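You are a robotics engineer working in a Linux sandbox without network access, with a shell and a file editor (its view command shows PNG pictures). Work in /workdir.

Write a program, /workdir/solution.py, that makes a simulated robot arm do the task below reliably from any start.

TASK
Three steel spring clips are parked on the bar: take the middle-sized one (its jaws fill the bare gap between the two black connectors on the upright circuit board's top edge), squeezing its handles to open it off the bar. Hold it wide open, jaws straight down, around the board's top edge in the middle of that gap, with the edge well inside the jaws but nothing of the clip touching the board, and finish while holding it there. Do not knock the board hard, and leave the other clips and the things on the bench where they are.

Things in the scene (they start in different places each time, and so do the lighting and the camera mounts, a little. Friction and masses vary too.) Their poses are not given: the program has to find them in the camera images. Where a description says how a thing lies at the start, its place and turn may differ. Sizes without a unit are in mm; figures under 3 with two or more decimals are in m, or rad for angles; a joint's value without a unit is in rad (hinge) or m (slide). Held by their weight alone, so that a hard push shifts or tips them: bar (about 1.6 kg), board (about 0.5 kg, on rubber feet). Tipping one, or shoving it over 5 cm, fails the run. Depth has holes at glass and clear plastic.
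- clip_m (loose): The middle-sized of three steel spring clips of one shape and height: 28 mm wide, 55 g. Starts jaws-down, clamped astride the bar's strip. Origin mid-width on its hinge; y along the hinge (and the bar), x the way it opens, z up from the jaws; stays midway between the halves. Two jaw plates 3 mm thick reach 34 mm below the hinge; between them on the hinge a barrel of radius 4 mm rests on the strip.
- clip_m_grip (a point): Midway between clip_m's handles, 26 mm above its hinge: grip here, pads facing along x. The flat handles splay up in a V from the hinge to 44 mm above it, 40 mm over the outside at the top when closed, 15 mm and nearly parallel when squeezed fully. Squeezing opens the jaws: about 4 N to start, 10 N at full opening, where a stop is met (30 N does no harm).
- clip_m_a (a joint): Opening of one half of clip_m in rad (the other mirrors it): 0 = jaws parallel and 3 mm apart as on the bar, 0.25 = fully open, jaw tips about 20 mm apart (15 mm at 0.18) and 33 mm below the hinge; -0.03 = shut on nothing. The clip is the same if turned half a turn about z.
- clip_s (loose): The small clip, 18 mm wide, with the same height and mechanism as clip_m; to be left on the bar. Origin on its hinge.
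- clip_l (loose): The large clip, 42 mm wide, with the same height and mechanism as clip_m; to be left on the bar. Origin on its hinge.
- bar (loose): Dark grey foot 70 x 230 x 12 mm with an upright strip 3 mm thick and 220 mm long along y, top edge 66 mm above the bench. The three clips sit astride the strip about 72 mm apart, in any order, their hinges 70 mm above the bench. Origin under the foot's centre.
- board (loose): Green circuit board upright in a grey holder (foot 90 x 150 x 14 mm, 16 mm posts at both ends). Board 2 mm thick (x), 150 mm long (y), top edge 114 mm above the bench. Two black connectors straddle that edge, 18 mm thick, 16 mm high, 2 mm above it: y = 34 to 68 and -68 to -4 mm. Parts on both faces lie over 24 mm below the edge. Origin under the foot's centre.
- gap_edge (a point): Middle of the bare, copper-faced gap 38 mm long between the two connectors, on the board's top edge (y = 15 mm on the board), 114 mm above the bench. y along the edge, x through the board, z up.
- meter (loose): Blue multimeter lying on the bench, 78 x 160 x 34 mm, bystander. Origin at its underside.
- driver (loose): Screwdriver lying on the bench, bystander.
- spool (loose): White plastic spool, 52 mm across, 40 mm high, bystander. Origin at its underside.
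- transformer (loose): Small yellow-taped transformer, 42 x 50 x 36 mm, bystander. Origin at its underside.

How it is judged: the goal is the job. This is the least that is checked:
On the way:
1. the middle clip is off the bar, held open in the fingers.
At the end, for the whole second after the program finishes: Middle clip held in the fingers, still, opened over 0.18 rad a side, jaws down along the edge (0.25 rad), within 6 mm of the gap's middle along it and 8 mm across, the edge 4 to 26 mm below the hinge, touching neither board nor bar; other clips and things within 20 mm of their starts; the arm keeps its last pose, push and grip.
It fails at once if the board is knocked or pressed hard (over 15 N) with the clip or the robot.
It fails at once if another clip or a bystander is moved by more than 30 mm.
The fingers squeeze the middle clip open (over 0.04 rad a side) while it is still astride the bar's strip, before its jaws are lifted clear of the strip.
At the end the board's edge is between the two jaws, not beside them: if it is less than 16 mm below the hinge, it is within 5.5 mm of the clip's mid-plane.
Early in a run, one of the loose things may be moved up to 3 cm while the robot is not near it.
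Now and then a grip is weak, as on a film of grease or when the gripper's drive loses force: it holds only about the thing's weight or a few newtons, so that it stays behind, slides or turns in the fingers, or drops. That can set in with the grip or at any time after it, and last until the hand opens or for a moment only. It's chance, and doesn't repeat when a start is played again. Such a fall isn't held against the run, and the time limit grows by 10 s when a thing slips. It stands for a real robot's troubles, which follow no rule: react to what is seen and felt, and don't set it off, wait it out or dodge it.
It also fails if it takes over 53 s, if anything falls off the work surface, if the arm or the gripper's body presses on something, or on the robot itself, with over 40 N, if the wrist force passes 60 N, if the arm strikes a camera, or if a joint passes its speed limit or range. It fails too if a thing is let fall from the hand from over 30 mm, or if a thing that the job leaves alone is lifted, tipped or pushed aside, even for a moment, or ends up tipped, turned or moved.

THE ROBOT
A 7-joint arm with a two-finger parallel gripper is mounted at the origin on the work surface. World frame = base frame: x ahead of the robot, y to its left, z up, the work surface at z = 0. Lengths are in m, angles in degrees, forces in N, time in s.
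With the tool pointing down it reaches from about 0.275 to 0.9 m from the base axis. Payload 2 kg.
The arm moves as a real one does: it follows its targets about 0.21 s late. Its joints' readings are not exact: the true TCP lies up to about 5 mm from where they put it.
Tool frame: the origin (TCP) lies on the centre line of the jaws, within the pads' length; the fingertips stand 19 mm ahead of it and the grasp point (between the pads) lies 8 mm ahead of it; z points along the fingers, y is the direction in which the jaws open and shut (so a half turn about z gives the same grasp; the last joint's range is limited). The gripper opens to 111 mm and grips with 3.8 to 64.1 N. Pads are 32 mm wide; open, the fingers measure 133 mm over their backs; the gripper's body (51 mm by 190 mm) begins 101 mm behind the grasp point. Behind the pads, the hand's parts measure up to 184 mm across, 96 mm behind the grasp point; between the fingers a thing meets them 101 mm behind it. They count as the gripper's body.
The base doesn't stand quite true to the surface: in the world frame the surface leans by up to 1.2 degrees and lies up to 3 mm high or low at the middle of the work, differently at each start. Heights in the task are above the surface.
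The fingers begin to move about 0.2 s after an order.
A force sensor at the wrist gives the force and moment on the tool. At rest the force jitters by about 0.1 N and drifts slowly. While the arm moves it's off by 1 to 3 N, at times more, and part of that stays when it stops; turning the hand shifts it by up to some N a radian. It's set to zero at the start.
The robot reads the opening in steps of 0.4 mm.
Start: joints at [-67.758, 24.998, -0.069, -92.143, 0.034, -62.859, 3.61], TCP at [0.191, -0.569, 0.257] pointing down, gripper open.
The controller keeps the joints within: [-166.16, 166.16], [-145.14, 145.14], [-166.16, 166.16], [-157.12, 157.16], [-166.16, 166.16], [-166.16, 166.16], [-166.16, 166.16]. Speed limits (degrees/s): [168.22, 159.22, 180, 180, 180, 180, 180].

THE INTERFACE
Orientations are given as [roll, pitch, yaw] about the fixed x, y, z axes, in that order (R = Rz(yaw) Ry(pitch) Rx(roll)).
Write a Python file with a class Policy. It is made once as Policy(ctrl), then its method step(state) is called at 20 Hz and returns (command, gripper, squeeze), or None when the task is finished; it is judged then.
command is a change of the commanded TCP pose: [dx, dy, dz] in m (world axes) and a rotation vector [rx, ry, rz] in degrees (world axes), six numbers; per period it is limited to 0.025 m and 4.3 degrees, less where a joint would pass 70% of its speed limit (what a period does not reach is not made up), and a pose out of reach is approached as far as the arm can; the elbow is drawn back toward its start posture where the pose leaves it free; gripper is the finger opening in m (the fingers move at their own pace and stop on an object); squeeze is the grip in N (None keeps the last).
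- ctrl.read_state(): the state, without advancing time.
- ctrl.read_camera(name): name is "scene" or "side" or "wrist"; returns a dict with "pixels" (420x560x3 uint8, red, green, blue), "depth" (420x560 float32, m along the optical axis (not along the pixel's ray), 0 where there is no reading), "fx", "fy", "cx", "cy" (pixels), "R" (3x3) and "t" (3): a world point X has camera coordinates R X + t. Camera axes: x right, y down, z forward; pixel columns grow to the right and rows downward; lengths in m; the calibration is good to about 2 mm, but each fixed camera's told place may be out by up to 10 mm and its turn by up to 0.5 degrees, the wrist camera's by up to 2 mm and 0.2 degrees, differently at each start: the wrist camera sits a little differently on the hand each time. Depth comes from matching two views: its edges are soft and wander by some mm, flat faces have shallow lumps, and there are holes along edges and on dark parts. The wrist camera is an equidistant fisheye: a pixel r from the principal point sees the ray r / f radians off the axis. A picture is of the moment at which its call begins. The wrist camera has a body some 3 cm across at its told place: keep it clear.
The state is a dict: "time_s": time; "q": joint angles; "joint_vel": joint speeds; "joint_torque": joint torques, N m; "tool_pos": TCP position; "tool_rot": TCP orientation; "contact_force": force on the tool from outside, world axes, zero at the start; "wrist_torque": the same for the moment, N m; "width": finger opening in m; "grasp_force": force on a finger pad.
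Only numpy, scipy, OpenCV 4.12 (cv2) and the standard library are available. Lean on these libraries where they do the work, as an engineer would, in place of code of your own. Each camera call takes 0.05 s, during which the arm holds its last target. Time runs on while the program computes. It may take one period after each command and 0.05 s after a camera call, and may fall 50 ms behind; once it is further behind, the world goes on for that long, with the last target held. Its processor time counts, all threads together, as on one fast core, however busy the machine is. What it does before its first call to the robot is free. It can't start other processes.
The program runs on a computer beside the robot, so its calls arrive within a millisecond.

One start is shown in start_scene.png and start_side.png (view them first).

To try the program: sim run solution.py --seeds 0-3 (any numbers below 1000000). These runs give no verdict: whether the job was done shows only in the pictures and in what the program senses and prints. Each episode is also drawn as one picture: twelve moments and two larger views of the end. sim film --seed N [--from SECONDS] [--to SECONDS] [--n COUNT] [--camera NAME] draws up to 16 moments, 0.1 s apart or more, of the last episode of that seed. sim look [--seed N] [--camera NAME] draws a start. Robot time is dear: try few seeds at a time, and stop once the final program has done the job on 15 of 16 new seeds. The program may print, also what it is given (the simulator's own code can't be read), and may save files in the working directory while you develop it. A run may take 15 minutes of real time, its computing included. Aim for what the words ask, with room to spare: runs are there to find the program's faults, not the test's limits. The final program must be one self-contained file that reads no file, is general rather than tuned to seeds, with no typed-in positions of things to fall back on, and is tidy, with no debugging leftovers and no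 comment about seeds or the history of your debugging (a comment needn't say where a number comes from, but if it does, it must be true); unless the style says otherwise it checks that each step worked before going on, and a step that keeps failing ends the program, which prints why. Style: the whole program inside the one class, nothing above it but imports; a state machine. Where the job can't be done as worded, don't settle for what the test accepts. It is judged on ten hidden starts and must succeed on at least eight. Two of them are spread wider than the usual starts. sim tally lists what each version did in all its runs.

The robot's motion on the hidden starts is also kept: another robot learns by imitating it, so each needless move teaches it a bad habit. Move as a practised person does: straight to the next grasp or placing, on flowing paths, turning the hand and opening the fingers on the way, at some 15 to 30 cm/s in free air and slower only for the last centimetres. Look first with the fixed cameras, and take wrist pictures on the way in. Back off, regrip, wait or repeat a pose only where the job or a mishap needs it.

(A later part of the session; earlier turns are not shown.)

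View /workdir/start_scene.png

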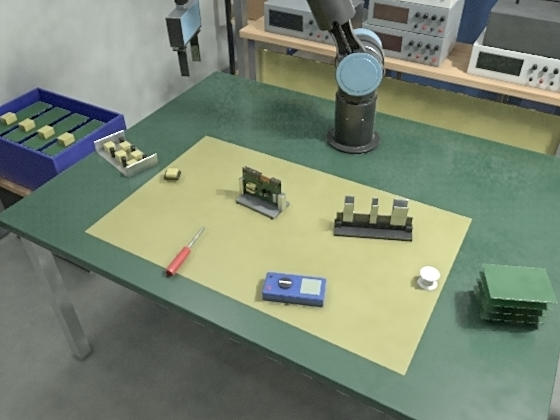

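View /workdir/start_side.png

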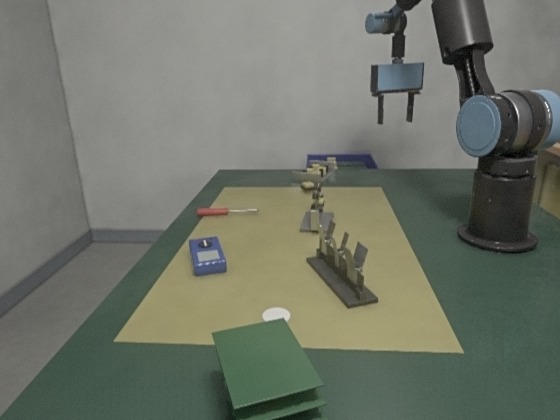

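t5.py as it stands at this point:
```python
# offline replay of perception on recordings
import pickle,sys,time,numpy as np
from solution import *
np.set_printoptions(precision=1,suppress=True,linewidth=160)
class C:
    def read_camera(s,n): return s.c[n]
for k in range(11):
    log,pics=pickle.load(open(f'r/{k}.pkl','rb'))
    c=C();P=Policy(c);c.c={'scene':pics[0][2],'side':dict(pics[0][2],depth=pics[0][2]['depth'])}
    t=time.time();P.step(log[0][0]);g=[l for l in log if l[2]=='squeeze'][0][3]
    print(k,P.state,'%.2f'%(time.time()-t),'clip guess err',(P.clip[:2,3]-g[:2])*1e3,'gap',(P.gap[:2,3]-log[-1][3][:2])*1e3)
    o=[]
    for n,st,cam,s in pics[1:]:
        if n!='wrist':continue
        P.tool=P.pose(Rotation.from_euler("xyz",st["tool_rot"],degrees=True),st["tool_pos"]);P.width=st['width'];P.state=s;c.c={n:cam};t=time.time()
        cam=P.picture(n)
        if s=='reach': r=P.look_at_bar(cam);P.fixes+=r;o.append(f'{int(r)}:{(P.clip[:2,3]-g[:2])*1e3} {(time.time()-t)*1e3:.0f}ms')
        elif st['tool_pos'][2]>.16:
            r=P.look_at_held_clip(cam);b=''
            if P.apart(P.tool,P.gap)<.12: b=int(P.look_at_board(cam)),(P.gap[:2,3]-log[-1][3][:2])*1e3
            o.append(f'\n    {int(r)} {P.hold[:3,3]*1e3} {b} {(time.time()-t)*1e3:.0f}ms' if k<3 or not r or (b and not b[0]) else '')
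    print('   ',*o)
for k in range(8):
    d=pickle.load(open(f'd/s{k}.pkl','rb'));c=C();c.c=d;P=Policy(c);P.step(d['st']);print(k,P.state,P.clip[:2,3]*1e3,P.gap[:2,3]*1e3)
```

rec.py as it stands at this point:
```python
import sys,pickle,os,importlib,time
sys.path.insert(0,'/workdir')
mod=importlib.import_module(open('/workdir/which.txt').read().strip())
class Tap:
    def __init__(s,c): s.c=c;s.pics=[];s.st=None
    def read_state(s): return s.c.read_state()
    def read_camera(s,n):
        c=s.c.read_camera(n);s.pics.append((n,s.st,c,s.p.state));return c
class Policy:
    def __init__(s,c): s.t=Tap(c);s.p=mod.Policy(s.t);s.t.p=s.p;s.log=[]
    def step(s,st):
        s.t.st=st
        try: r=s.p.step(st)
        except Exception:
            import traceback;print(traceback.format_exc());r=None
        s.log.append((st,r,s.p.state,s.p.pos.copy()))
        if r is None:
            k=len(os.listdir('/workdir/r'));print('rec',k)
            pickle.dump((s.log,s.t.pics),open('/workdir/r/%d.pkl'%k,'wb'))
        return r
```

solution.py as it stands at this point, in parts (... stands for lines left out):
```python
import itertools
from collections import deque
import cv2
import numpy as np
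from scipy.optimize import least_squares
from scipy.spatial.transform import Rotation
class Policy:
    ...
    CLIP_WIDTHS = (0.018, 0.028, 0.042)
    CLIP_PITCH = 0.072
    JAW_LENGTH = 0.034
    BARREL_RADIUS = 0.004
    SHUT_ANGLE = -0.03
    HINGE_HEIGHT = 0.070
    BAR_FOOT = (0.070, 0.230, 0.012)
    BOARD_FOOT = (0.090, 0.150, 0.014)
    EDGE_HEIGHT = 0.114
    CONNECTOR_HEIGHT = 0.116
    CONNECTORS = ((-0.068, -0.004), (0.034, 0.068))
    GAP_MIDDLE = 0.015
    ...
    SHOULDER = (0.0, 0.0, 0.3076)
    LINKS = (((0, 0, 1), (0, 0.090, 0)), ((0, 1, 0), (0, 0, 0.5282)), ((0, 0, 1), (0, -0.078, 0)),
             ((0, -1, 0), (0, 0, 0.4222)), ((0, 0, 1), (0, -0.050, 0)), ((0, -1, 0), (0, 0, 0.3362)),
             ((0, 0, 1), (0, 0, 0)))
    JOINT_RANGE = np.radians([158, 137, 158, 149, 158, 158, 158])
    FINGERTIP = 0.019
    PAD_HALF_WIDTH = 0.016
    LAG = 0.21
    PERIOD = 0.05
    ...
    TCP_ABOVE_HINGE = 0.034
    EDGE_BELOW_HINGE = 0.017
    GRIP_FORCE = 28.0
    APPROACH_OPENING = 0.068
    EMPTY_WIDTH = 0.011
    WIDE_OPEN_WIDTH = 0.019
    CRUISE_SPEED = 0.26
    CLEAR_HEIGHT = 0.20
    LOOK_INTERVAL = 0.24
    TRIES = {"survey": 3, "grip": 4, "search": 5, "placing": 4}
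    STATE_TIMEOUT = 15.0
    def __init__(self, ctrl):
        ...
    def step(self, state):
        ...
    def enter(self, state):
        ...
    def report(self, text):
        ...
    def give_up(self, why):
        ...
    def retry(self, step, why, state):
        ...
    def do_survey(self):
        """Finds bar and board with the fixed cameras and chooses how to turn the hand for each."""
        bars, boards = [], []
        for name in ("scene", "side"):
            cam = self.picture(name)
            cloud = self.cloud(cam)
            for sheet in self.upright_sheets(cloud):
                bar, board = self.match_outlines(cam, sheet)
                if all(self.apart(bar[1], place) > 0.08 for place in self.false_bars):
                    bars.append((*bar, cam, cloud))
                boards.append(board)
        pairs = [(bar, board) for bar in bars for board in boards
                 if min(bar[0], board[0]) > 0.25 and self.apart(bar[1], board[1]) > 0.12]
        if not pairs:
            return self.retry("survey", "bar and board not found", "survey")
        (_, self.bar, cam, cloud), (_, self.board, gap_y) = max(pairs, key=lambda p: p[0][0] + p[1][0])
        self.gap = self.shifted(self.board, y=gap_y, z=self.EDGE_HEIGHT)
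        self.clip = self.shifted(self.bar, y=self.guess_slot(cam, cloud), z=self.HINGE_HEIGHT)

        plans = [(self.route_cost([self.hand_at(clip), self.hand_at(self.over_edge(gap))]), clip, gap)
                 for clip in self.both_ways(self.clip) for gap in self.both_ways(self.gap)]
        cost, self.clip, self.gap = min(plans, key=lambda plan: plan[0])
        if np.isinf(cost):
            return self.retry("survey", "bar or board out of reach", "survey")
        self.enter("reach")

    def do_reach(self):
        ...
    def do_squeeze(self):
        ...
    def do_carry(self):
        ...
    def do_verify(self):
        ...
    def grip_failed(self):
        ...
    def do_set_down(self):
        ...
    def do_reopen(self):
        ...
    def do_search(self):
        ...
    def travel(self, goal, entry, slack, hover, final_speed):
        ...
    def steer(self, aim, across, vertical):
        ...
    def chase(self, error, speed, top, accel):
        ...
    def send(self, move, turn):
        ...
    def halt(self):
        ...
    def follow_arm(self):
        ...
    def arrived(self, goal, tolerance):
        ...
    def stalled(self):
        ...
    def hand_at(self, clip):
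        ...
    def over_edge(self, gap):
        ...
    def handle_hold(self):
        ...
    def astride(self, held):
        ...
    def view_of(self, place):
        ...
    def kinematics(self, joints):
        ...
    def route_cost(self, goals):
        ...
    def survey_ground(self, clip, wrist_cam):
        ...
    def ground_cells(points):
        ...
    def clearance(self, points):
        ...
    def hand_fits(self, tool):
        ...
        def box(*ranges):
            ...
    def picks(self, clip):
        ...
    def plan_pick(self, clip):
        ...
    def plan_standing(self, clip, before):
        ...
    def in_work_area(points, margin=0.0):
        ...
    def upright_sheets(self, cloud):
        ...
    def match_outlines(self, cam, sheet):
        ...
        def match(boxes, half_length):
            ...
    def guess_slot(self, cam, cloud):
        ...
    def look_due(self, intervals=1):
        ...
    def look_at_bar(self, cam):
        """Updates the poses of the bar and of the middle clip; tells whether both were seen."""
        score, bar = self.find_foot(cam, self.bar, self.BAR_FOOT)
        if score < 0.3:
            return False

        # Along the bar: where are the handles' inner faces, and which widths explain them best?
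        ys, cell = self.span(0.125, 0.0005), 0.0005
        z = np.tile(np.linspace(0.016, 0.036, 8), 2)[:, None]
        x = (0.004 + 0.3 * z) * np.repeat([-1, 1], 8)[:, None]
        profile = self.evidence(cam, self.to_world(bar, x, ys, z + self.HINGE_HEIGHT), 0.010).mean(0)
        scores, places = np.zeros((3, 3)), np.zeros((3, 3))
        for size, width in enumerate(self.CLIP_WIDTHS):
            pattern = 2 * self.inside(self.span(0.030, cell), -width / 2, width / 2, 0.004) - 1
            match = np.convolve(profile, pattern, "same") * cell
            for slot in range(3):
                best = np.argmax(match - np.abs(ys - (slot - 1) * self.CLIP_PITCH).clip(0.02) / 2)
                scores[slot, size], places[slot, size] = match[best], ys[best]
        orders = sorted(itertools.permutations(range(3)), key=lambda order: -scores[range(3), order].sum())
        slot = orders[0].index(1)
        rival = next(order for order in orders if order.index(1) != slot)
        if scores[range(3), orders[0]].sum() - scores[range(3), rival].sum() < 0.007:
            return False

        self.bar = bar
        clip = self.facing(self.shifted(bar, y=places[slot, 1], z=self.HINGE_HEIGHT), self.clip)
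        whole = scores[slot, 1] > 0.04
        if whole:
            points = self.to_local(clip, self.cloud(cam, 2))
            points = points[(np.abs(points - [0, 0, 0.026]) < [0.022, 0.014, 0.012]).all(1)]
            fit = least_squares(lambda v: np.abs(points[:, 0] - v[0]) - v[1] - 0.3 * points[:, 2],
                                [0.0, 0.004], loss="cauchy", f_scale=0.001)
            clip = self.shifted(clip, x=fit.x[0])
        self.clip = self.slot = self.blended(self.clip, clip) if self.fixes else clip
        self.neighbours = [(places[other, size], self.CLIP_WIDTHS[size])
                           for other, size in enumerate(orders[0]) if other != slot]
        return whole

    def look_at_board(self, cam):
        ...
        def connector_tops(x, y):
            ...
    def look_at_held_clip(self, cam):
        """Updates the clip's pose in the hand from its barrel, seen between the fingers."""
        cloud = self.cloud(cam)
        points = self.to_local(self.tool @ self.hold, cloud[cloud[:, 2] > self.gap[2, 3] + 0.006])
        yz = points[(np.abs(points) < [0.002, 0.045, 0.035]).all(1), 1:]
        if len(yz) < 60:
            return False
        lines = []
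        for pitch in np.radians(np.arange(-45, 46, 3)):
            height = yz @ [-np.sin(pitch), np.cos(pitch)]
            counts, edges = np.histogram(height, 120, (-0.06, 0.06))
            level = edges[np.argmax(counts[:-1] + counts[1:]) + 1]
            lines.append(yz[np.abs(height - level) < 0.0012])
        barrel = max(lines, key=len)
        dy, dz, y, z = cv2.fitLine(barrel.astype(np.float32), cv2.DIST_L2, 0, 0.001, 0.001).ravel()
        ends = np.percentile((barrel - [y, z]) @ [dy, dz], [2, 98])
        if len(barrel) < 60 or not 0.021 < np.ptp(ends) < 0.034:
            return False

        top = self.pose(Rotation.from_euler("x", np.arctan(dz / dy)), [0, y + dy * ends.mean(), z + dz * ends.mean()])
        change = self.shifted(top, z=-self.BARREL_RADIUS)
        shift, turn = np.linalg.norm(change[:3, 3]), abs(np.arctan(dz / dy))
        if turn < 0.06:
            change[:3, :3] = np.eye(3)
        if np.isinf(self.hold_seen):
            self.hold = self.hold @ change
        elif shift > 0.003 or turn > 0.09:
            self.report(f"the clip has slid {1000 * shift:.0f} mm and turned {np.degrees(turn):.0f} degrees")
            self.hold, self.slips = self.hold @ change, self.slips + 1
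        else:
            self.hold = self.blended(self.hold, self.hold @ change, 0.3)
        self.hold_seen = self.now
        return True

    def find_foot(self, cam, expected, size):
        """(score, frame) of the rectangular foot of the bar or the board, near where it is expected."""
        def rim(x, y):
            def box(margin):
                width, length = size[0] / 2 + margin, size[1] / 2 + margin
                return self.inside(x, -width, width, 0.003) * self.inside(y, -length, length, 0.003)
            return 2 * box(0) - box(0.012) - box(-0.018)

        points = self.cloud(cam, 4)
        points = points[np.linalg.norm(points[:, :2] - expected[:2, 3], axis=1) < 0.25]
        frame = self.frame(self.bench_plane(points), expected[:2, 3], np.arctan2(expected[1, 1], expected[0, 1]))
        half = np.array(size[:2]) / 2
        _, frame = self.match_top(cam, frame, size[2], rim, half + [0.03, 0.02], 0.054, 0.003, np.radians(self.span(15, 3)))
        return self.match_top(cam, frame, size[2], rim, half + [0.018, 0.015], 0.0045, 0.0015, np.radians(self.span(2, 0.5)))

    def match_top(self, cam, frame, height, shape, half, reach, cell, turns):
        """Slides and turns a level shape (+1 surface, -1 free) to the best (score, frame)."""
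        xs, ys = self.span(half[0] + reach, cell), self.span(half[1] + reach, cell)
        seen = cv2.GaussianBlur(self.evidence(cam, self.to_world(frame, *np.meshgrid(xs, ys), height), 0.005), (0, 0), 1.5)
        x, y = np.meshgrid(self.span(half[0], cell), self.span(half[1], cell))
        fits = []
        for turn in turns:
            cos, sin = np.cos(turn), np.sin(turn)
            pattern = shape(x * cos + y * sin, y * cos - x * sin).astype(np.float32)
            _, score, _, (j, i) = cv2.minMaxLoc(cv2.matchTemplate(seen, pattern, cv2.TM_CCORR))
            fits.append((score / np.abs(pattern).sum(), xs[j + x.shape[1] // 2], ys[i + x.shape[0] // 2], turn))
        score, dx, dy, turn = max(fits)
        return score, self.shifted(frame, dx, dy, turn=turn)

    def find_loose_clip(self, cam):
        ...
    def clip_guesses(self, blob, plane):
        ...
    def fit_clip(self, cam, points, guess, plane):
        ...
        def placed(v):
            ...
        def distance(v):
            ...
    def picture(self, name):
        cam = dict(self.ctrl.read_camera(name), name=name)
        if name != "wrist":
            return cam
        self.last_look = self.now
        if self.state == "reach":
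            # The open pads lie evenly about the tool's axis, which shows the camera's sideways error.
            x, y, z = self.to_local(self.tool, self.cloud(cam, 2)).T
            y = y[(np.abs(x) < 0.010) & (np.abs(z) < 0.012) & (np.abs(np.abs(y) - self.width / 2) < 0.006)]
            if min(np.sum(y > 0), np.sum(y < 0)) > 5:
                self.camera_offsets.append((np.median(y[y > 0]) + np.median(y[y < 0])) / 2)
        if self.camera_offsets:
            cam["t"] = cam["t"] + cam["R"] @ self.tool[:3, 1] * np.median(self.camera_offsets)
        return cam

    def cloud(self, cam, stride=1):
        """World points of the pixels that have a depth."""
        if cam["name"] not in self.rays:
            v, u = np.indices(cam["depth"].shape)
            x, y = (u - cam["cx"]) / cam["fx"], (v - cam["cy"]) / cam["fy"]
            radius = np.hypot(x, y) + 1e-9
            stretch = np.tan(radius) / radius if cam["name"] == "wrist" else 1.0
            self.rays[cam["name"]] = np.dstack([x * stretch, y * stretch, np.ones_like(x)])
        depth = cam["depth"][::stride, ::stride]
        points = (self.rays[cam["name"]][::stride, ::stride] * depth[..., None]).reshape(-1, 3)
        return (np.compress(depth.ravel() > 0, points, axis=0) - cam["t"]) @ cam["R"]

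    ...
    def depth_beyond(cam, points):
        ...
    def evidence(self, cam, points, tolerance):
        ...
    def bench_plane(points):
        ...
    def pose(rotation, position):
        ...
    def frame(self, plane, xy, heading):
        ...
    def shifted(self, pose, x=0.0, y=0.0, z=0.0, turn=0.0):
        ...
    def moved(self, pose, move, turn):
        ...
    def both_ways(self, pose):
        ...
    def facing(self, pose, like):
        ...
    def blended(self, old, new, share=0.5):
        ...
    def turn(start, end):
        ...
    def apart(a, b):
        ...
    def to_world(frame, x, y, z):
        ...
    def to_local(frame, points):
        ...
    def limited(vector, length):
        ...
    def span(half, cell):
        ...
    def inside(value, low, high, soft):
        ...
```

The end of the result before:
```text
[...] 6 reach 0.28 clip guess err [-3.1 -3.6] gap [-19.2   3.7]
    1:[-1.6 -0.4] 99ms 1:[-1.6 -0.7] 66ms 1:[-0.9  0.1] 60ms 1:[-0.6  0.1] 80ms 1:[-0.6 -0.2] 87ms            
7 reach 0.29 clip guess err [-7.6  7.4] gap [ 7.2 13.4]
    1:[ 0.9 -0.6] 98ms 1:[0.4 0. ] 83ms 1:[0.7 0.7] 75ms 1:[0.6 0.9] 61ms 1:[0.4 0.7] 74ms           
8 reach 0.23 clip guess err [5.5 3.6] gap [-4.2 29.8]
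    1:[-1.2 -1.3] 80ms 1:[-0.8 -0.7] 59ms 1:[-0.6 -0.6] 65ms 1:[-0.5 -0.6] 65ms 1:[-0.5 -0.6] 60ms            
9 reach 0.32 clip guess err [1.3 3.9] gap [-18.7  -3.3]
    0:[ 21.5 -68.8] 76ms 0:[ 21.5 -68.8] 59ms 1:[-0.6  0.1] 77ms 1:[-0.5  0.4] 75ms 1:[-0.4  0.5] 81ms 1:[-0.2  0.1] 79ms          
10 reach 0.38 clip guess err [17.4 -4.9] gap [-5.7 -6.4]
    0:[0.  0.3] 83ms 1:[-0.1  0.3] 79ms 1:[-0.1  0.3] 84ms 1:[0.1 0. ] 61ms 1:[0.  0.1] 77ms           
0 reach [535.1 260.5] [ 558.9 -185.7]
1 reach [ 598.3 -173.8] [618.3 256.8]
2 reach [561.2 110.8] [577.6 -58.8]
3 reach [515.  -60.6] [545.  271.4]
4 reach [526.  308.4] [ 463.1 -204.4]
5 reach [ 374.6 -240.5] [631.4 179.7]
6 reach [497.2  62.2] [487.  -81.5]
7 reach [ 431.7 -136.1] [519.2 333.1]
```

```bash
cd /workdir; cat > t6.py <<'E'
import pickle,sys,time,numpy as np,re
src=open('solution.py').read().replace("        slot = orders[0].index(1)\n","        slot = orders[0].index(1); print((scores*1e3).round().ravel(),(places*1e3).round().ravel()); PR.append(profile)\n")
PR=[];exec(src)
np.set_printoptions(precision=1,suppress=True,linewidth=160)
class C:
    def read_camera(s,n): return s.c[n]
import cProfile,pstats
pr=cProfile.Profile()
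for k in (2,5,0):
    log,pics=pickle.load(open(f'r/{k}.pkl','rb'))
    c=C();P=Policy(c);c.c={'scene':pics[0][2],'side':pics[0][2]}
    P.step(log[0][0])
    for n,st,cam,s in pics[1:]:
        if s!='reach':continue
        P.tool=P.pose(Rotation.from_euler("xyz",st["tool_rot"],degrees=True),st["tool_pos"]);P.width=st['width'];c.c={n:cam}
        pr.enable();print(P.look_at_bar(P.picture(n)),st['tool_pos']*1e3);pr.disable()
pstats.Stats(pr).sort_stats('tottime').print_stats(10)
cv2.imwrite('m.png',cv2.resize((np.array(PR)*127+127).astype(np.uint8),None,fx=2,fy=20,interpolation=0))
E
OMP_NUM_THREADS=1 python3 t6.py
```

View /workdir/m.png

```text
[43. 47. 29. 19. 47.  7.  0.  0.  0.] [-72. -70. -72.  -6. -70.   6.  52.  52.  52.]
True [502.   -0.1 241.6]
[42. 52. 30. 44. 32.  8. 44. 10.  4.] [-72. -70. -71.   0.   0.  -5.   0.  47.  52.]
False [527.6  47.7 227.1]
[38. 53. 35. 48. 42. 16. 48. 42.  8.] [-72. -70. -71.   2.   2.  -1.   2.   2.  74.]
False [546.6  84.1 209.3]
[41. 53. 32. 51. 39. 11. 51. 38.  6.] [-70. -69. -67.   3.   3.  -2.   4.   7.  68.]
False [551.6  97.6 181.8]
[39. 54. 34. 38. 30. 13. 38. 30.  1.] [-72. -71. -72.   0.  -2.  12.   0.   0.  52.]
False [551.   99.7 145.9]
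[40. 46. 30. 40. 46.  5.  0.  0.  0.] [-74. -72. -74. -74. -72. -18.  52.  52.  52.]
False [ 318.1 -343.2  239.5]
[41. 55. 32. 29. 55. 22.  0. 29.  0.] [-72. -70. -66.  -8. -70.   2.  52.  -4.  52.]
False [ 343.9 -296.8  225.1]
[43. 54. 30. 43. 34. 48.  5. 33. 48.] [-68. -70. -74. -68.  -2.   2.  54.   0.   2.]
True [ 362.6 -258.7  210. ]
[44. 53. 29. 19. 38. 48. 11. 36. 48.] [-72. -70. -74.  -5.   0.   2.  52.   5.   4.]
False [ 373.  -237.5  186.7]
[41. 54. 32. 18. 33. 41.  0. 33. 41.] [-72. -71. -68.  -8.  -4.   1.  53.  -3.   2.]
False [ 375.8 -230.2  150.6]
[14. 39.  8. 37. 39. 23. 50. 37.  9.] [-56.  -0. -68.   2.   0.  -7.  70.  68.  62.]
False [ 508.7 -260.7  238.4]
[11. 15. 20. 32. 38. 30. 53. 36.  9.] [-90. -63. -71.   2.  -2.  -5.  70.  70.  62.]
False [ 546.9 -221.9  224.5]
[41. 31. 47. 42. 52. 31. 54. 37.  9.] [ -4. -64. -70.  -2.  -2.  -2.  70.  72.  66.]
True [ 572.6 -193.2  212.1]
[18. 37. 51. 41. 54. 32. 55. 39. 11.] [-59. -67. -68.   0.  -2.   0.  69.  68.  68.]
True [ 584.5 -179.   184.6]
[18. 35. 47. 41. 54. 31. 55. 38. 11.] [-60. -64. -68.  -3.  -3.  -4.  68.  68.  62.]
True [ 586.4 -174.8  149.7]
         53099 function calls (52708 primitive calls) in 1.137 seconds

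   Ordered by: internal time
   List reduced from 330 to 10 due to restriction <10>

   ncalls  tottime  percall  cumtime  percall filename:lineno(function)
      300    0.403    0.001    0.403    0.001 {matchTemplate}
       35    0.140    0.004    0.171    0.005 <string>:845(cloud)
     1845    0.073    0.000    0.116    0.000 <string>:944(inside)
       45    0.062    0.001    0.073    0.002 <string>:857(depth_beyond)
       30    0.035    0.001    0.684    0.023 <string>:740(match_top)
       20    0.029    0.001    0.029    0.001 <string>:931(to_local)
      934    0.027    0.000    0.027    0.000 {method 'reduce' of 'numpy.ufunc' objects}
       15    0.026    0.002    0.059    0.004 <string>:872(bench_plane)
```

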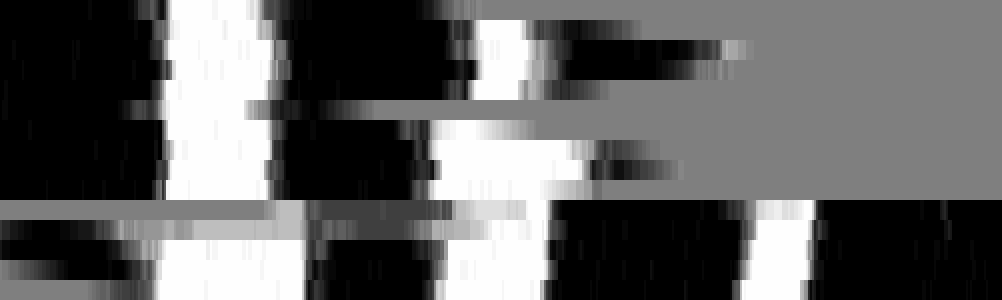

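```bash
cd /workdir; python3 - <<'E'
s=open('solution.py').read()
def rep(a,b):
    global s
    assert s.count(a)==1,a
    s=s.replace(a,b)
rep("best = np.argmax(match - np.abs(ys - (slot - 1) * self.CLIP_PITCH).clip(0.02) / 2)","best = np.argmax(np.where(np.abs(ys - (slot - 1) * self.CLIP_PITCH) < 0.032, match, -1))")
rep('''    def cloud(self, cam, stride=1):
        """World points of the pixels that have a depth."""''','''    def cloud(self, cam, stride=1, half_width=None):
        """World points of the pixels that have a depth, in all columns or the middle ones."""''')
rep('''        depth = cam["depth"][::stride, ::stride]
        points = (self.rays[cam["name"]][::stride, ::stride] * depth[..., None]).reshape(-1, 3)''','''        middle = round(cam["cx"])
        half_width = half_width or middle
        window = np.s_[::stride, middle - half_width:middle + half_width:stride]
        depth = cam["depth"][window]
        points = (self.rays[cam["name"]][window] * depth[..., None]).reshape(-1, 3)''')
rep('''        cloud = self.cloud(cam)
        points = self.to_local(self.tool @ self.hold''','''        cloud = self.cloud(cam, half_width=20)
        points = self.to_local(self.tool @ self.hold''')
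rep("self.to_local(self.tool, self.cloud(cam, 2)).T","self.to_local(self.tool, self.cloud(cam, 2, 100)).T")
rep("self.to_local(clip, self.cloud(cam, 2))","self.to_local(clip, self.cloud(cam, 2, 200))")
rep("points = self.cloud(cam, 4)","points = self.cloud(cam, 6)")
rep("0.054, 0.003, np.radians(self.span(15, 3)))","0.052, 0.004, np.radians(self.span(12, 3)))")
rep("0.0045, 0.0015, np.radians(self.span(2, 0.5)))","0.0045, 0.0015, np.radians(self.span(2.1, 0.7)))")
rep("self.inside(x, -width, width, 0.003) * self.inside(y, -length, length, 0.003)","self.inside(x, -width, width, 0.004) * self.inside(y, -length, length, 0.004)")
rep("x, y = np.meshgrid(self.span(half[0], cell), self.span(half[1], cell))","x, y = np.float32(np.meshgrid(self.span(half[0], cell), self.span(half[1], cell)))")
rep("cos, sin = np.cos(turn), np.sin(turn)","cos, sin = np.float32([np.cos(turn), np.sin(turn)])")
open('solution.py','w').write(s)
E
sed -i 's/k<3 or/k<1 or/' t5.py; OMP_NUM_THREADS=1 python3 t5.py | head -50; wc solution.py; echo solution > which.txt; sed -i 's/s.p.pos.copy()/s.p.target[:3,3].copy()/' rec.py; sim run rec.py --seeds 11-16
```

```text
0 reach 0.50 clip guess err [10.6  0.6] gap [-9.9 10.2]
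    0:[-0.5 -1.5] 69ms 0:[-1.4  0.2] 45ms 1:[-1.   0.4] 63ms 1:[-0.9  0.2] 61ms 1:[-0.7  0.1] 61ms 
    1 [-1.4  0.  37.6]  11ms 
    1 [-1.3  0.  37.6]  13ms 
    1 [-1.2  0.  37.5] (0, array([-9.9, 10.2])) 72ms 
    1 [-1.   0.  37.5] (1, array([-0.5, -0. ])) 64ms 
    1 [-1.2  0.  37.5] (1, array([-1. , -0.2])) 60ms 
    1 [-1.2  0.  37.5] (1, array([-1.1, -0.1])) 62ms 
    1 [-1.2  0.  37.5] (1, array([-1.5,  0.2])) 64ms 
    1 [-1.2  0.  37.5] (1, array([-1.2,  0.1])) 57ms 
    1 [-1.2  0.  37.5] (1, array([-1. , -0.2])) 54ms 
    1 [-1.4  0.  37.5] (1, array([-1. , -0.3])) 64ms 
    1 [-1.5  0.  37.5] (1, array([-1.2, -0.4])) 65ms 
    1 [-1.3  0.  37.5] (1, array([-1. , -0.5])) 66ms
1 reach 0.31 clip guess err [-0.5  3.1] gap [-14.4  12.5]
    0:[-1.4 -0.4] 58ms 1:[0.1 0.4] 51ms 1:[0.5 0.8] 55ms 1:[0.4 0.5] 53ms 1:[0.4 0.4] 54ms           
2 reach 0.30 clip guess err [10.1 11.5] gap [-2.  11.9]
    1:[0.1 0.7] 64ms 1:[-0.1  0.8] 57ms 1:[-0.   1.3] 54ms 1:[0.  1.1] 43ms 1:[0.1 0.9] 55ms         
3 reach 0.33 clip guess err [16.  -0.1] gap [-6.3 -0.6]
    1:[-0.9  0.9] 61ms 1:[-0.7  1.6] 41ms 1:[-0.8  1.7] 38ms 1:[-0.8  2. ] 40ms 1:[-0.5  2.1] 49ms 1:[-0.4  1.4] 57ms 1:[-0.4  1.1] 60ms 1:[-0.5  0.6] 59ms        
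4 reach 0.31 clip guess err [ 0.1 -8.9] gap [-17.2   3.3]
    0:[ 0.1 -8.9] 71ms 0:[ 0.8 -0.1] 51ms 1:[ 0.9 -0.2] 66ms 1:[0.9 0.1] 63ms 1:[0.9 0.2] 64ms 1:[1. 0.] 62ms  
    1 [-0.   0.  36.7] (0, array([-17.2,   3.3])) 72ms         
5 reach 0.30 clip guess err [ -0.8 -12.3] gap [ 34.5 -14.4]
    1:[ 0.7 -0.8] 86ms 1:[0.6 0.3] 62ms 1:[0.7 0.8] 60ms 1:[0.6 0.9] 64ms 1:[0.4 0.6] 63ms   
    1 [-1.   0.  35.9] (0, array([ 34.5, -14.4])) 72ms          
6 reach 0.27 clip guess err [-3.1 -3.6] gap [-19.2   3.7]
    1:[-1.3 -0. ] 70ms 1:[-1.4 -0.6] 55ms 1:[-0.8  0.2] 65ms 1:[-0.6 -0.1] 61ms 1:[-0.6 -0.3] 63ms            
7 reach 0.31 clip guess err [-7.6  7.4] gap [ 7.2 13.4]
    1:[1.2 0. ] 80ms 1:[0.5 0.2] 62ms 1:[0.7 0.9] 62ms 1:[0.7 1.3] 63ms 1:[0.5 1. ] 63ms           
8 reach 0.29 clip guess err [5.5 3.6] gap [-4.2 29.8]
    1:[-1.1 -1.7] 90ms 1:[-0.8 -0.8] 71ms 1:[-0.6 -0.6] 76ms 1:[-0.5 -0.5] 56ms 1:[-0.4 -0.2] 59ms            
9 reach 0.32 clip guess err [1.3 3.9] gap [-18.7  -3.3]
    0:[1.3 3.9] 62ms 0:[-0.4 -0.2] 43ms 1:[-0.4 -0.2] 58ms 1:[-0.3  0. ] 57ms 1:[-0.3  0.4] 59ms 1:[-0.2  0.1] 56ms          
10 reach 0.34 clip guess err [17.4 -4.9] gap [-5.7 -6.4]
    0:[-0.9  0.1] 61ms 1:[ 0.1 -0.2] 60ms 1:[0. 0.] 61ms 1:[ 0.1 -0.1] 63ms 1:[ 0.2 -0.1] 58ms           
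0 reach [535.1 260.5] [ 558.9 -185.7]
1 reach [ 598.3 -173.8] [618.3 256.8]
2 reach [561.2 110.8] [577.6 -58.8]
3 reach [515.  -60.6] [545.  271.4]
4 reach [526.  308.4] [ 463.1 -204.4]
5 reach [ 374.6 -240.5] [631.4 179.7]
6 reach [497.2  62.2] [487.  -81.5]
7 reach [ 431.7 -136.1] [519.2 333.1]
  949  5530 49579 solution.py
seed 11: ran (12.15 s)
  peaks (forces smoothed over 0.04 s; joint_speed as a share of its limit): {'wrist_N': 13.27, 'joint_speed': 0.26}
  printed:
     5.90 s: clip gripped
    10.80 s: holding the clip open around the edge; off by 0.2 mm across, 0.3 mm along, 0.5 mm in height; contact 0.4 N
    rec 14
seed 12: ran (9.95 s)
  peaks (forces smoothed over 0.04 s; joint_speed as a share of its limit): {'wrist_N': 15.09, 'joint_speed': 0.24}
  printed:
     4.35 s: clip gripped
     8.60 s: holding the clip open around the edge; off by 0.0 mm across, -0.4 mm along, 0.7 mm in height; contact 0.5 N
    rec 13
seed 13: ran (9.0 s)
  peaks (forces smoothed over 0.04 s; joint_speed as a share of its limit): {'wrist_N': 14.32, 'joint_speed': 0.39}
  printed:
     3.95 s: clip gripped
     7.65 s: holding the clip open around the edge; off by 0.3 mm across, 0.1 mm along, 0.7 mm in height; contact 0.5 N
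    rec 11
seed 14: ran (9.75 s)
  peaks (forces smoothed over 0.04 s; joint_speed as a share of its limit): {'wrist_N': 14.39, 'joint_speed': 0.18}
  printed:
     3.95 s: clip gripped
     8.40 s: holding the clip open around the edge; off by 0.9 mm across, 0.2 mm along, 0.4 mm in height; contact 0.3 N
    rec 12
seed 15: ran (9.9 s)
  peaks (forces smoothed over 0.04 s; joint_speed as a share of its limit): {'wrist_N': 13.43, 'joint_speed': 0.35}
  printed:
     5.00 s: clip gripped
     8.55 s: holding the clip open around the edge; off by -0.2 mm across, 0.2 mm along, 0.6 mm in height; contact 0.1 N
    rec 16
seed 16: ran (9.9 s)
  peaks (forces smoothed over 0.04 s; joint_speed as a share of its limit): {'wrist_N': 17.26, 'joint_speed': 0.36}
  printed:
     4.25 s: clip gripped
     8.55 s: holding the clip open around the edge; off by 0.2 mm across, 0.1 mm along, 0.6 mm in height; contact 0.4 N
    rec 15
seed 11 drawn, picture: /workdir/pics/film_26_11.png
seed 12 drawn, picture: /workdir/pics/film_26_12.png
seed 13 drawn, picture: /workdir/pics/film_26_13.png
seed 14 drawn, picture: /workdir/pics/film_26_14.png
seed 15 drawn, picture: /workdir/pics/film_26_15.png
seed 16 drawn, picture: /workdir/pics/film_26_16.png
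6 run
```

```bash
cd /workdir; cat > plot.py <<'E'
import pickle,sys,cv2,numpy as np
rows=[]
for k in sys.argv[1:]:
    log,pics=pickle.load(open(f'r/{k}.pkl','rb'))
    t=np.array([l[0]['time_s'] for l in log]);p=np.array([l[0]['tool_pos'] for l in log]);F=np.array([l[0]['contact_force'] for l in log])
    v=np.linalg.norm(np.diff(p,axis=0),axis=1)/np.diff(t);print(k,np.unique(np.diff(t).round(2),return_counts=True))
    im=np.full((300,1900,3),255,np.uint8)
    def pl(x,y,c): cv2.polylines(im,[np.int32(np.c_[x,y]*8)],False,c,1,cv2.LINE_AA,3)
    pl((p[:,1]+.6)*800,290-(p[:,2]-.05)*1200,(0,0,0));pl((p[:,1]+.6)*800,(p[:,0]-.15)*500,(200,150,0))
    k=1050/max(t[-1],11)
    pl(820+t[1:]*k,290-v*800,(0,0,255));pl(820+t*k,290-p[:,2]*800,(0,150,0));pl(820+t*k,290-np.linalg.norm(F,axis=1)*10,(200,0,200))
    for y in (0,.1,.2,.3): pl([820,1900],[290-y*800]*2,(200,200,200))
    rows.append(im)
cv2.imwrite('m.png',np.vstack(rows))
E
python3 plot.py 11 12 13 14 15 16
cat > inj.py <<'E'
# test harness only: imitates weak grips by overriding the gripper orders
import sys,numpy as np
sys.path.insert(0,'/workdir')
import solution
MODE=open('/workdir/mode.txt').read().split()
class Policy(solution.Policy):
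    t_f=None;over=False
    def step(s,st):
        r=super().step(st)
        if r is None or s.over: return r
        c,w,f=r;m=MODE[0];a=float(MODE[1]) if len(MODE)>1 else 0
        if s.t_f is None:
            if (m=='weak0' and s.state=='squeeze') or (m!='weak0' and s.state=='carry' and s.now-s.entered>=a) or (a<0 and False): s.t_f=s.now;print('inject',m,s.now)
            else: return r
        if m in('weak0','weak'):
            if w>st['width']+.003 and st['width']>.044: s.over=True;return r
            return c,w,3.8
        if m=='blip':
            s.over=s.now-s.t_f>.4;return c,w,3.8
        if m=='open':
            s.over=s.now-s.t_f>float(MODE[2]);s.fake=True
            return c,.06,f
        return r
    def grip_failed(s):
        if MODE[0]=='open' and s.t_f is not None and s.failures['grip']==0 and s.width>.011: return False
        return super().grip_failed()
E
echo inj > which.txt; echo weak0 > mode.txt; sim run rec.py --seeds 17; echo weak 1.5 > mode.txt; sim run rec.py --seeds 18;  echo open 0.0 0.2 > mode.txt; sim run rec.py --seeds 19; echo open 1.4 0.2 > mode.txt; sim run rec.py --seeds 20
```

View /workdir/m.png

```text
11 (array([0.05, 0.1 , 0.15]), array([118,  16,   1]))
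12 (array([0.05, 0.1 , 0.15]), array([129,  18,   1]))
13 (array([0.05, 0.1 , 0.15]), array([129,  20,   1]))
14 (array([0.05, 0.1 , 0.15]), array([173,  20,   1]))
15 (array([0.05, 0.1 , 0.15]), array([134,  17,   1]))
16 (array([0.05, 0.1 , 0.15]), array([138,  15,   1]))
seed 17: ran (12.8 s)
  peaks (forces smoothed over 0.04 s; joint_speed as a share of its limit): {'wrist_N': 15.24, 'joint_speed': 0.28}
  printed:
    inject weak0 5.1
     6.30 s: grip failed at 34 mm and 4 N
     7.55 s: clip gripped
    11.50 s: giving up: the gap or the held clip cannot be made out
    rec 17
seed 17 drawn, picture: /workdir/pics/film_27_17.png
1 run
seed 18: ran (13.05 s, 0.2 s of it while the program computed)
  peaks (forces smoothed over 0.04 s; joint_speed as a share of its limit): {'wrist_N': 14.72, 'joint_speed': 0.27}
  printed:
     4.25 s: clip gripped
    inject weak 5.75
     5.80 s: the grip gave way: standing the clip on the bench
    11.51 s: giving up: the clip lies where the fingers cannot take it
    rec 18
seed 18 drawn, picture: /workdir/pics/film_28_18.png
1 run
seed 19: ran (7.73 s, 0.28 s of it while the program computed)
  peaks (forces smoothed over 0.04 s; joint_speed as a share of its limit): {'wrist_N': 16.68, 'joint_speed': 0.17}
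  printed:
     4.45 s: clip gripped
    inject open 4.45
     5.15 s: the clip has left the fingers
     6.05 s: giving up: the clip lies where the fingers cannot take it
    rec 19
seed 19 drawn, picture: /workdir/pics/film_29_19.png
1 run
seed 20: ran (7.87 s, 0.12 s of it while the program computed)
  peaks (forces smoothed over 0.04 s; joint_speed as a share of its limit): {'wrist_N': 17.33, 'joint_speed': 0.28}
  printed:
     3.60 s: clip gripped
    inject open 5.0
     5.75 s: the clip has left the fingers
     6.35 s: giving up: the clip lies where the fingers cannot take it
    rec 20
seed 20 drawn, picture: /workdir/pics/film_30_20.png
1 run
```

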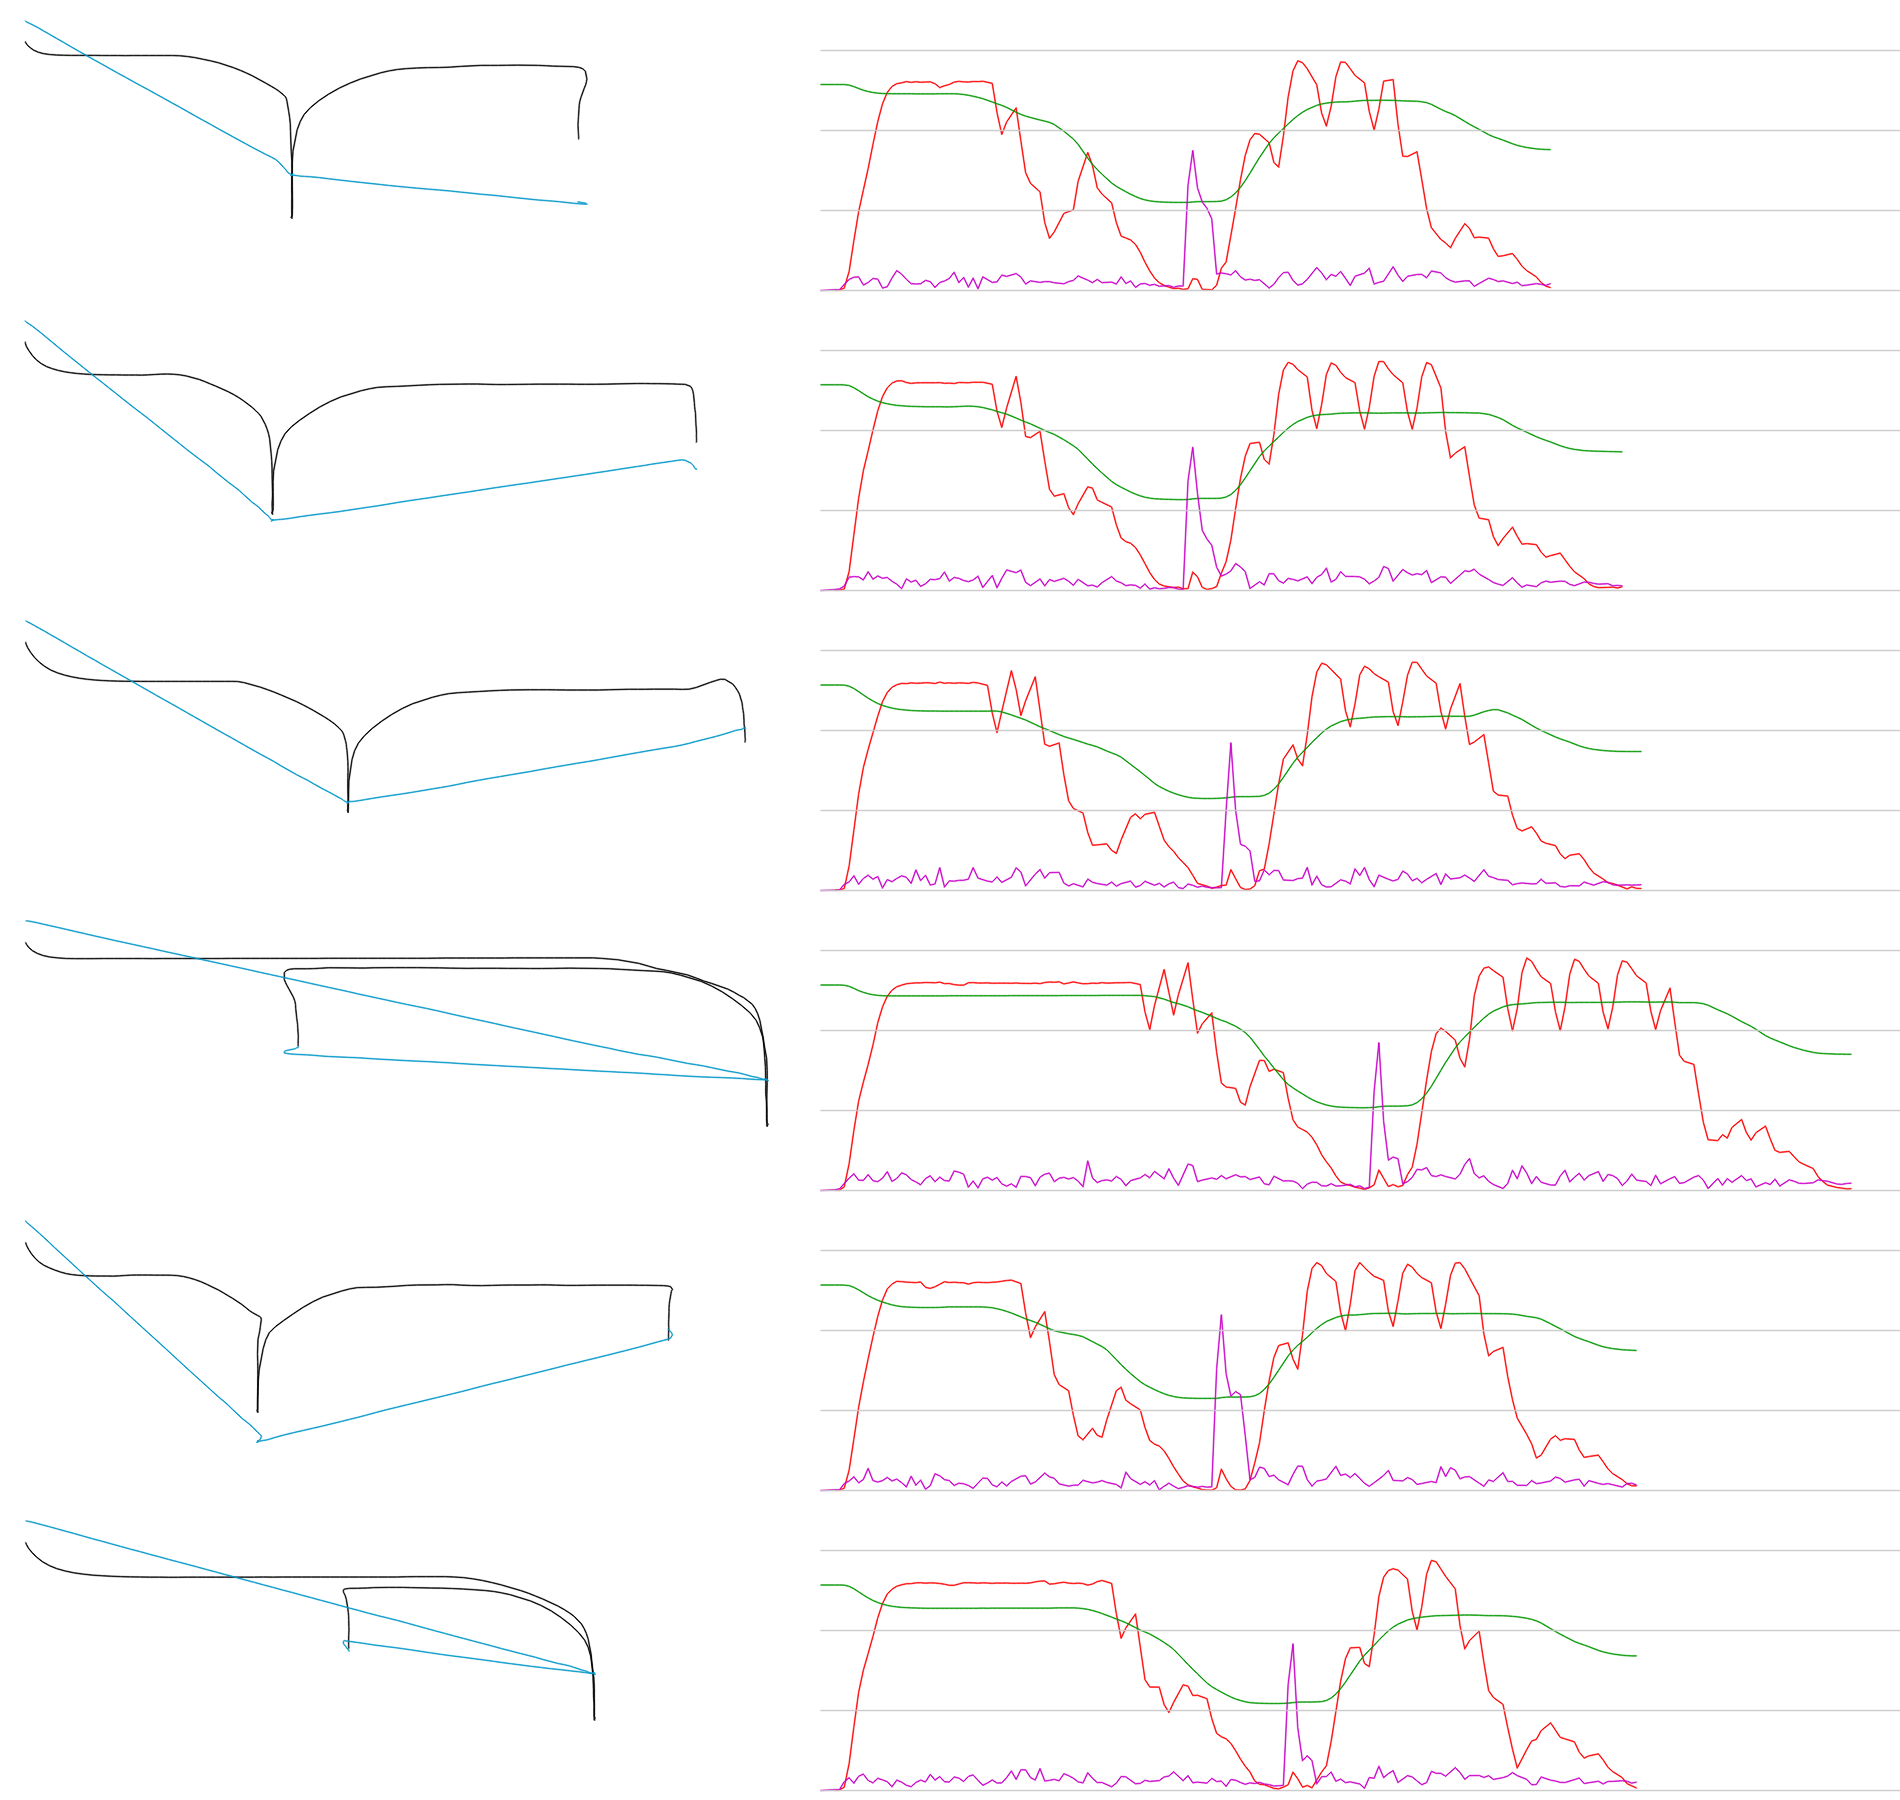

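```bash
cd /workdir; cat > rp.py <<'E'
# replay a recording through the current program (open loop)
import pickle,sys,time,numpy as np
np.set_printoptions(precision=4,suppress=True,linewidth=160)
import solution
def replay(k,cls=solution.Policy,until=1e9):
    log,pics=pickle.load(open(f'r/{k}.pkl','rb'))
    class C:
        def read_camera(s,n):
            return min((p for p in pics if p[0]==n),key=lambda p:abs(p[1]['time_s']-P.now))[2]
    P=cls(C())
    for l in log:
        if l[0]['time_s']>until or P.step(l[0]) is None:break
    return P,log,pics
E
cat > t7.py <<'E'
from rp import *
import cv2
class Q(solution.Policy):
    def match_top(s,*a):
        r=super().match_top(*a)
        if s.state=='carry':print('  ',round(r[0],2),r[1][:2,3],end='')
        return r
    def look_at_board(s,c):
        r=super().look_at_board(c);print('board',r,s.now);return r
    def look_at_held_clip(s,c):
        r=super().look_at_held_clip(c);print('held',r,s.hold[:3,3]);return r
P,log,pics=replay(17,Q)
ims=[[p for p in pickle.load(open(f'r/{k}.pkl','rb'))[1] if p[0]=='wrist'][-1][2]['pixels'][...,::-1] for k in (17,18,19,20)]
cv2.imwrite('m.png',cv2.resize(np.vstack([np.hstack(ims[:2]),np.hstack(ims[2:])]),None,fx=1.5,fy=1.5))
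class Q(solution.Policy):
    def plan_pick(s,c): print('clip',c,'bar',s.bar[:3,3],'board',s.board[:3,3]);return super().plan_pick(c)
    def clearance(s,p):
        r=super().clearance(p)
        if s.state=='search':print(round(r,4),end=' ')
        return r
    def route_cost(s,g):
        r=super().route_cost(g)
        if s.state=='search':print('cost',round(r,2))
        return r
for k in (18,19,20): replay(k,Q)
E
python3 t7.py
```

View /workdir/m.png

```text
 6.30 s: grip failed at 34 mm and 4 N
 7.55 s: clip gripped
held True [-0.001   0.      0.0391]
held True [-0.0008  0.      0.0391]
held True [-0.0009  0.      0.0391]
held True [-0.0009  0.      0.0391]
held True [-0.0007  0.      0.0391]
   0.28 [ 0.4472 -0.2848]   0.37 [ 0.4489 -0.2876]   0.16 [ 0.4489 -0.2912]   0.21 [ 0.4464 -0.2919]board False 10.05
held True [-0.0007  0.      0.0391]
   0.4 [ 0.4499 -0.2956]   0.53 [ 0.4497 -0.2941]   0.19 [ 0.4471 -0.2934]   0.24 [ 0.4457 -0.2941]board False 10.3
held True [-0.0007  0.      0.0391]
   0.43 [ 0.4497 -0.2941]   0.54 [ 0.4497 -0.2941]   0.23 [ 0.4507 -0.2939]   0.25 [ 0.4472 -0.2939]board False 10.55
held True [-0.0008  0.      0.0391]
   0.44 [ 0.4497 -0.2941]   0.56 [ 0.4499 -0.2956]   0.26 [ 0.4504 -0.296 ]   0.3 [ 0.4499 -0.2956]board False 10.8
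held True [-0.0008  0.      0.0391]
   0.44 [ 0.4494 -0.2916]   0.57 [ 0.4498 -0.2946]   0.27 [ 0.4511 -0.2929]   0.31 [ 0.4514 -0.2954]board False 11.05
held True [-0.0007  0.      0.0391]
   0.45 [ 0.4498 -0.2946]   0.56 [ 0.4498 -0.2946]   0.26 [ 0.4511 -0.2934]   0.32 [ 0.4507 -0.2939]board False 11.3
11.50 s: giving up: the gap or the held clip cannot be made out
 4.25 s: clip gripped
 5.80 s: the grip gave way: standing the clip on the bench
cost 0.4
clip [[ 0.9992  0.0198 -0.0344  0.497 ]
 [-0.0207  0.9994 -0.0273  0.0764]
 [ 0.0338  0.028   0.999   0.0407]
 [ 0.      0.      0.      1.    ]] bar [ 0.4806 -0.1472  0.0062] board [0.5622 0.2899 0.0102]
-0.0769 -0.0769 11.51 s: giving up: the clip lies where the fingers cannot take it
 4.45 s: clip gripped
 4.70 s: the grip gave way and the clip has clamped on
cost 0.29
 3.60 s: clip gripped
 5.30 s: the grip gave way: standing the clip on the bench
 5.70 s: the grip holds again
 5.75 s: the clip has left the fingers
cost 0.21
```

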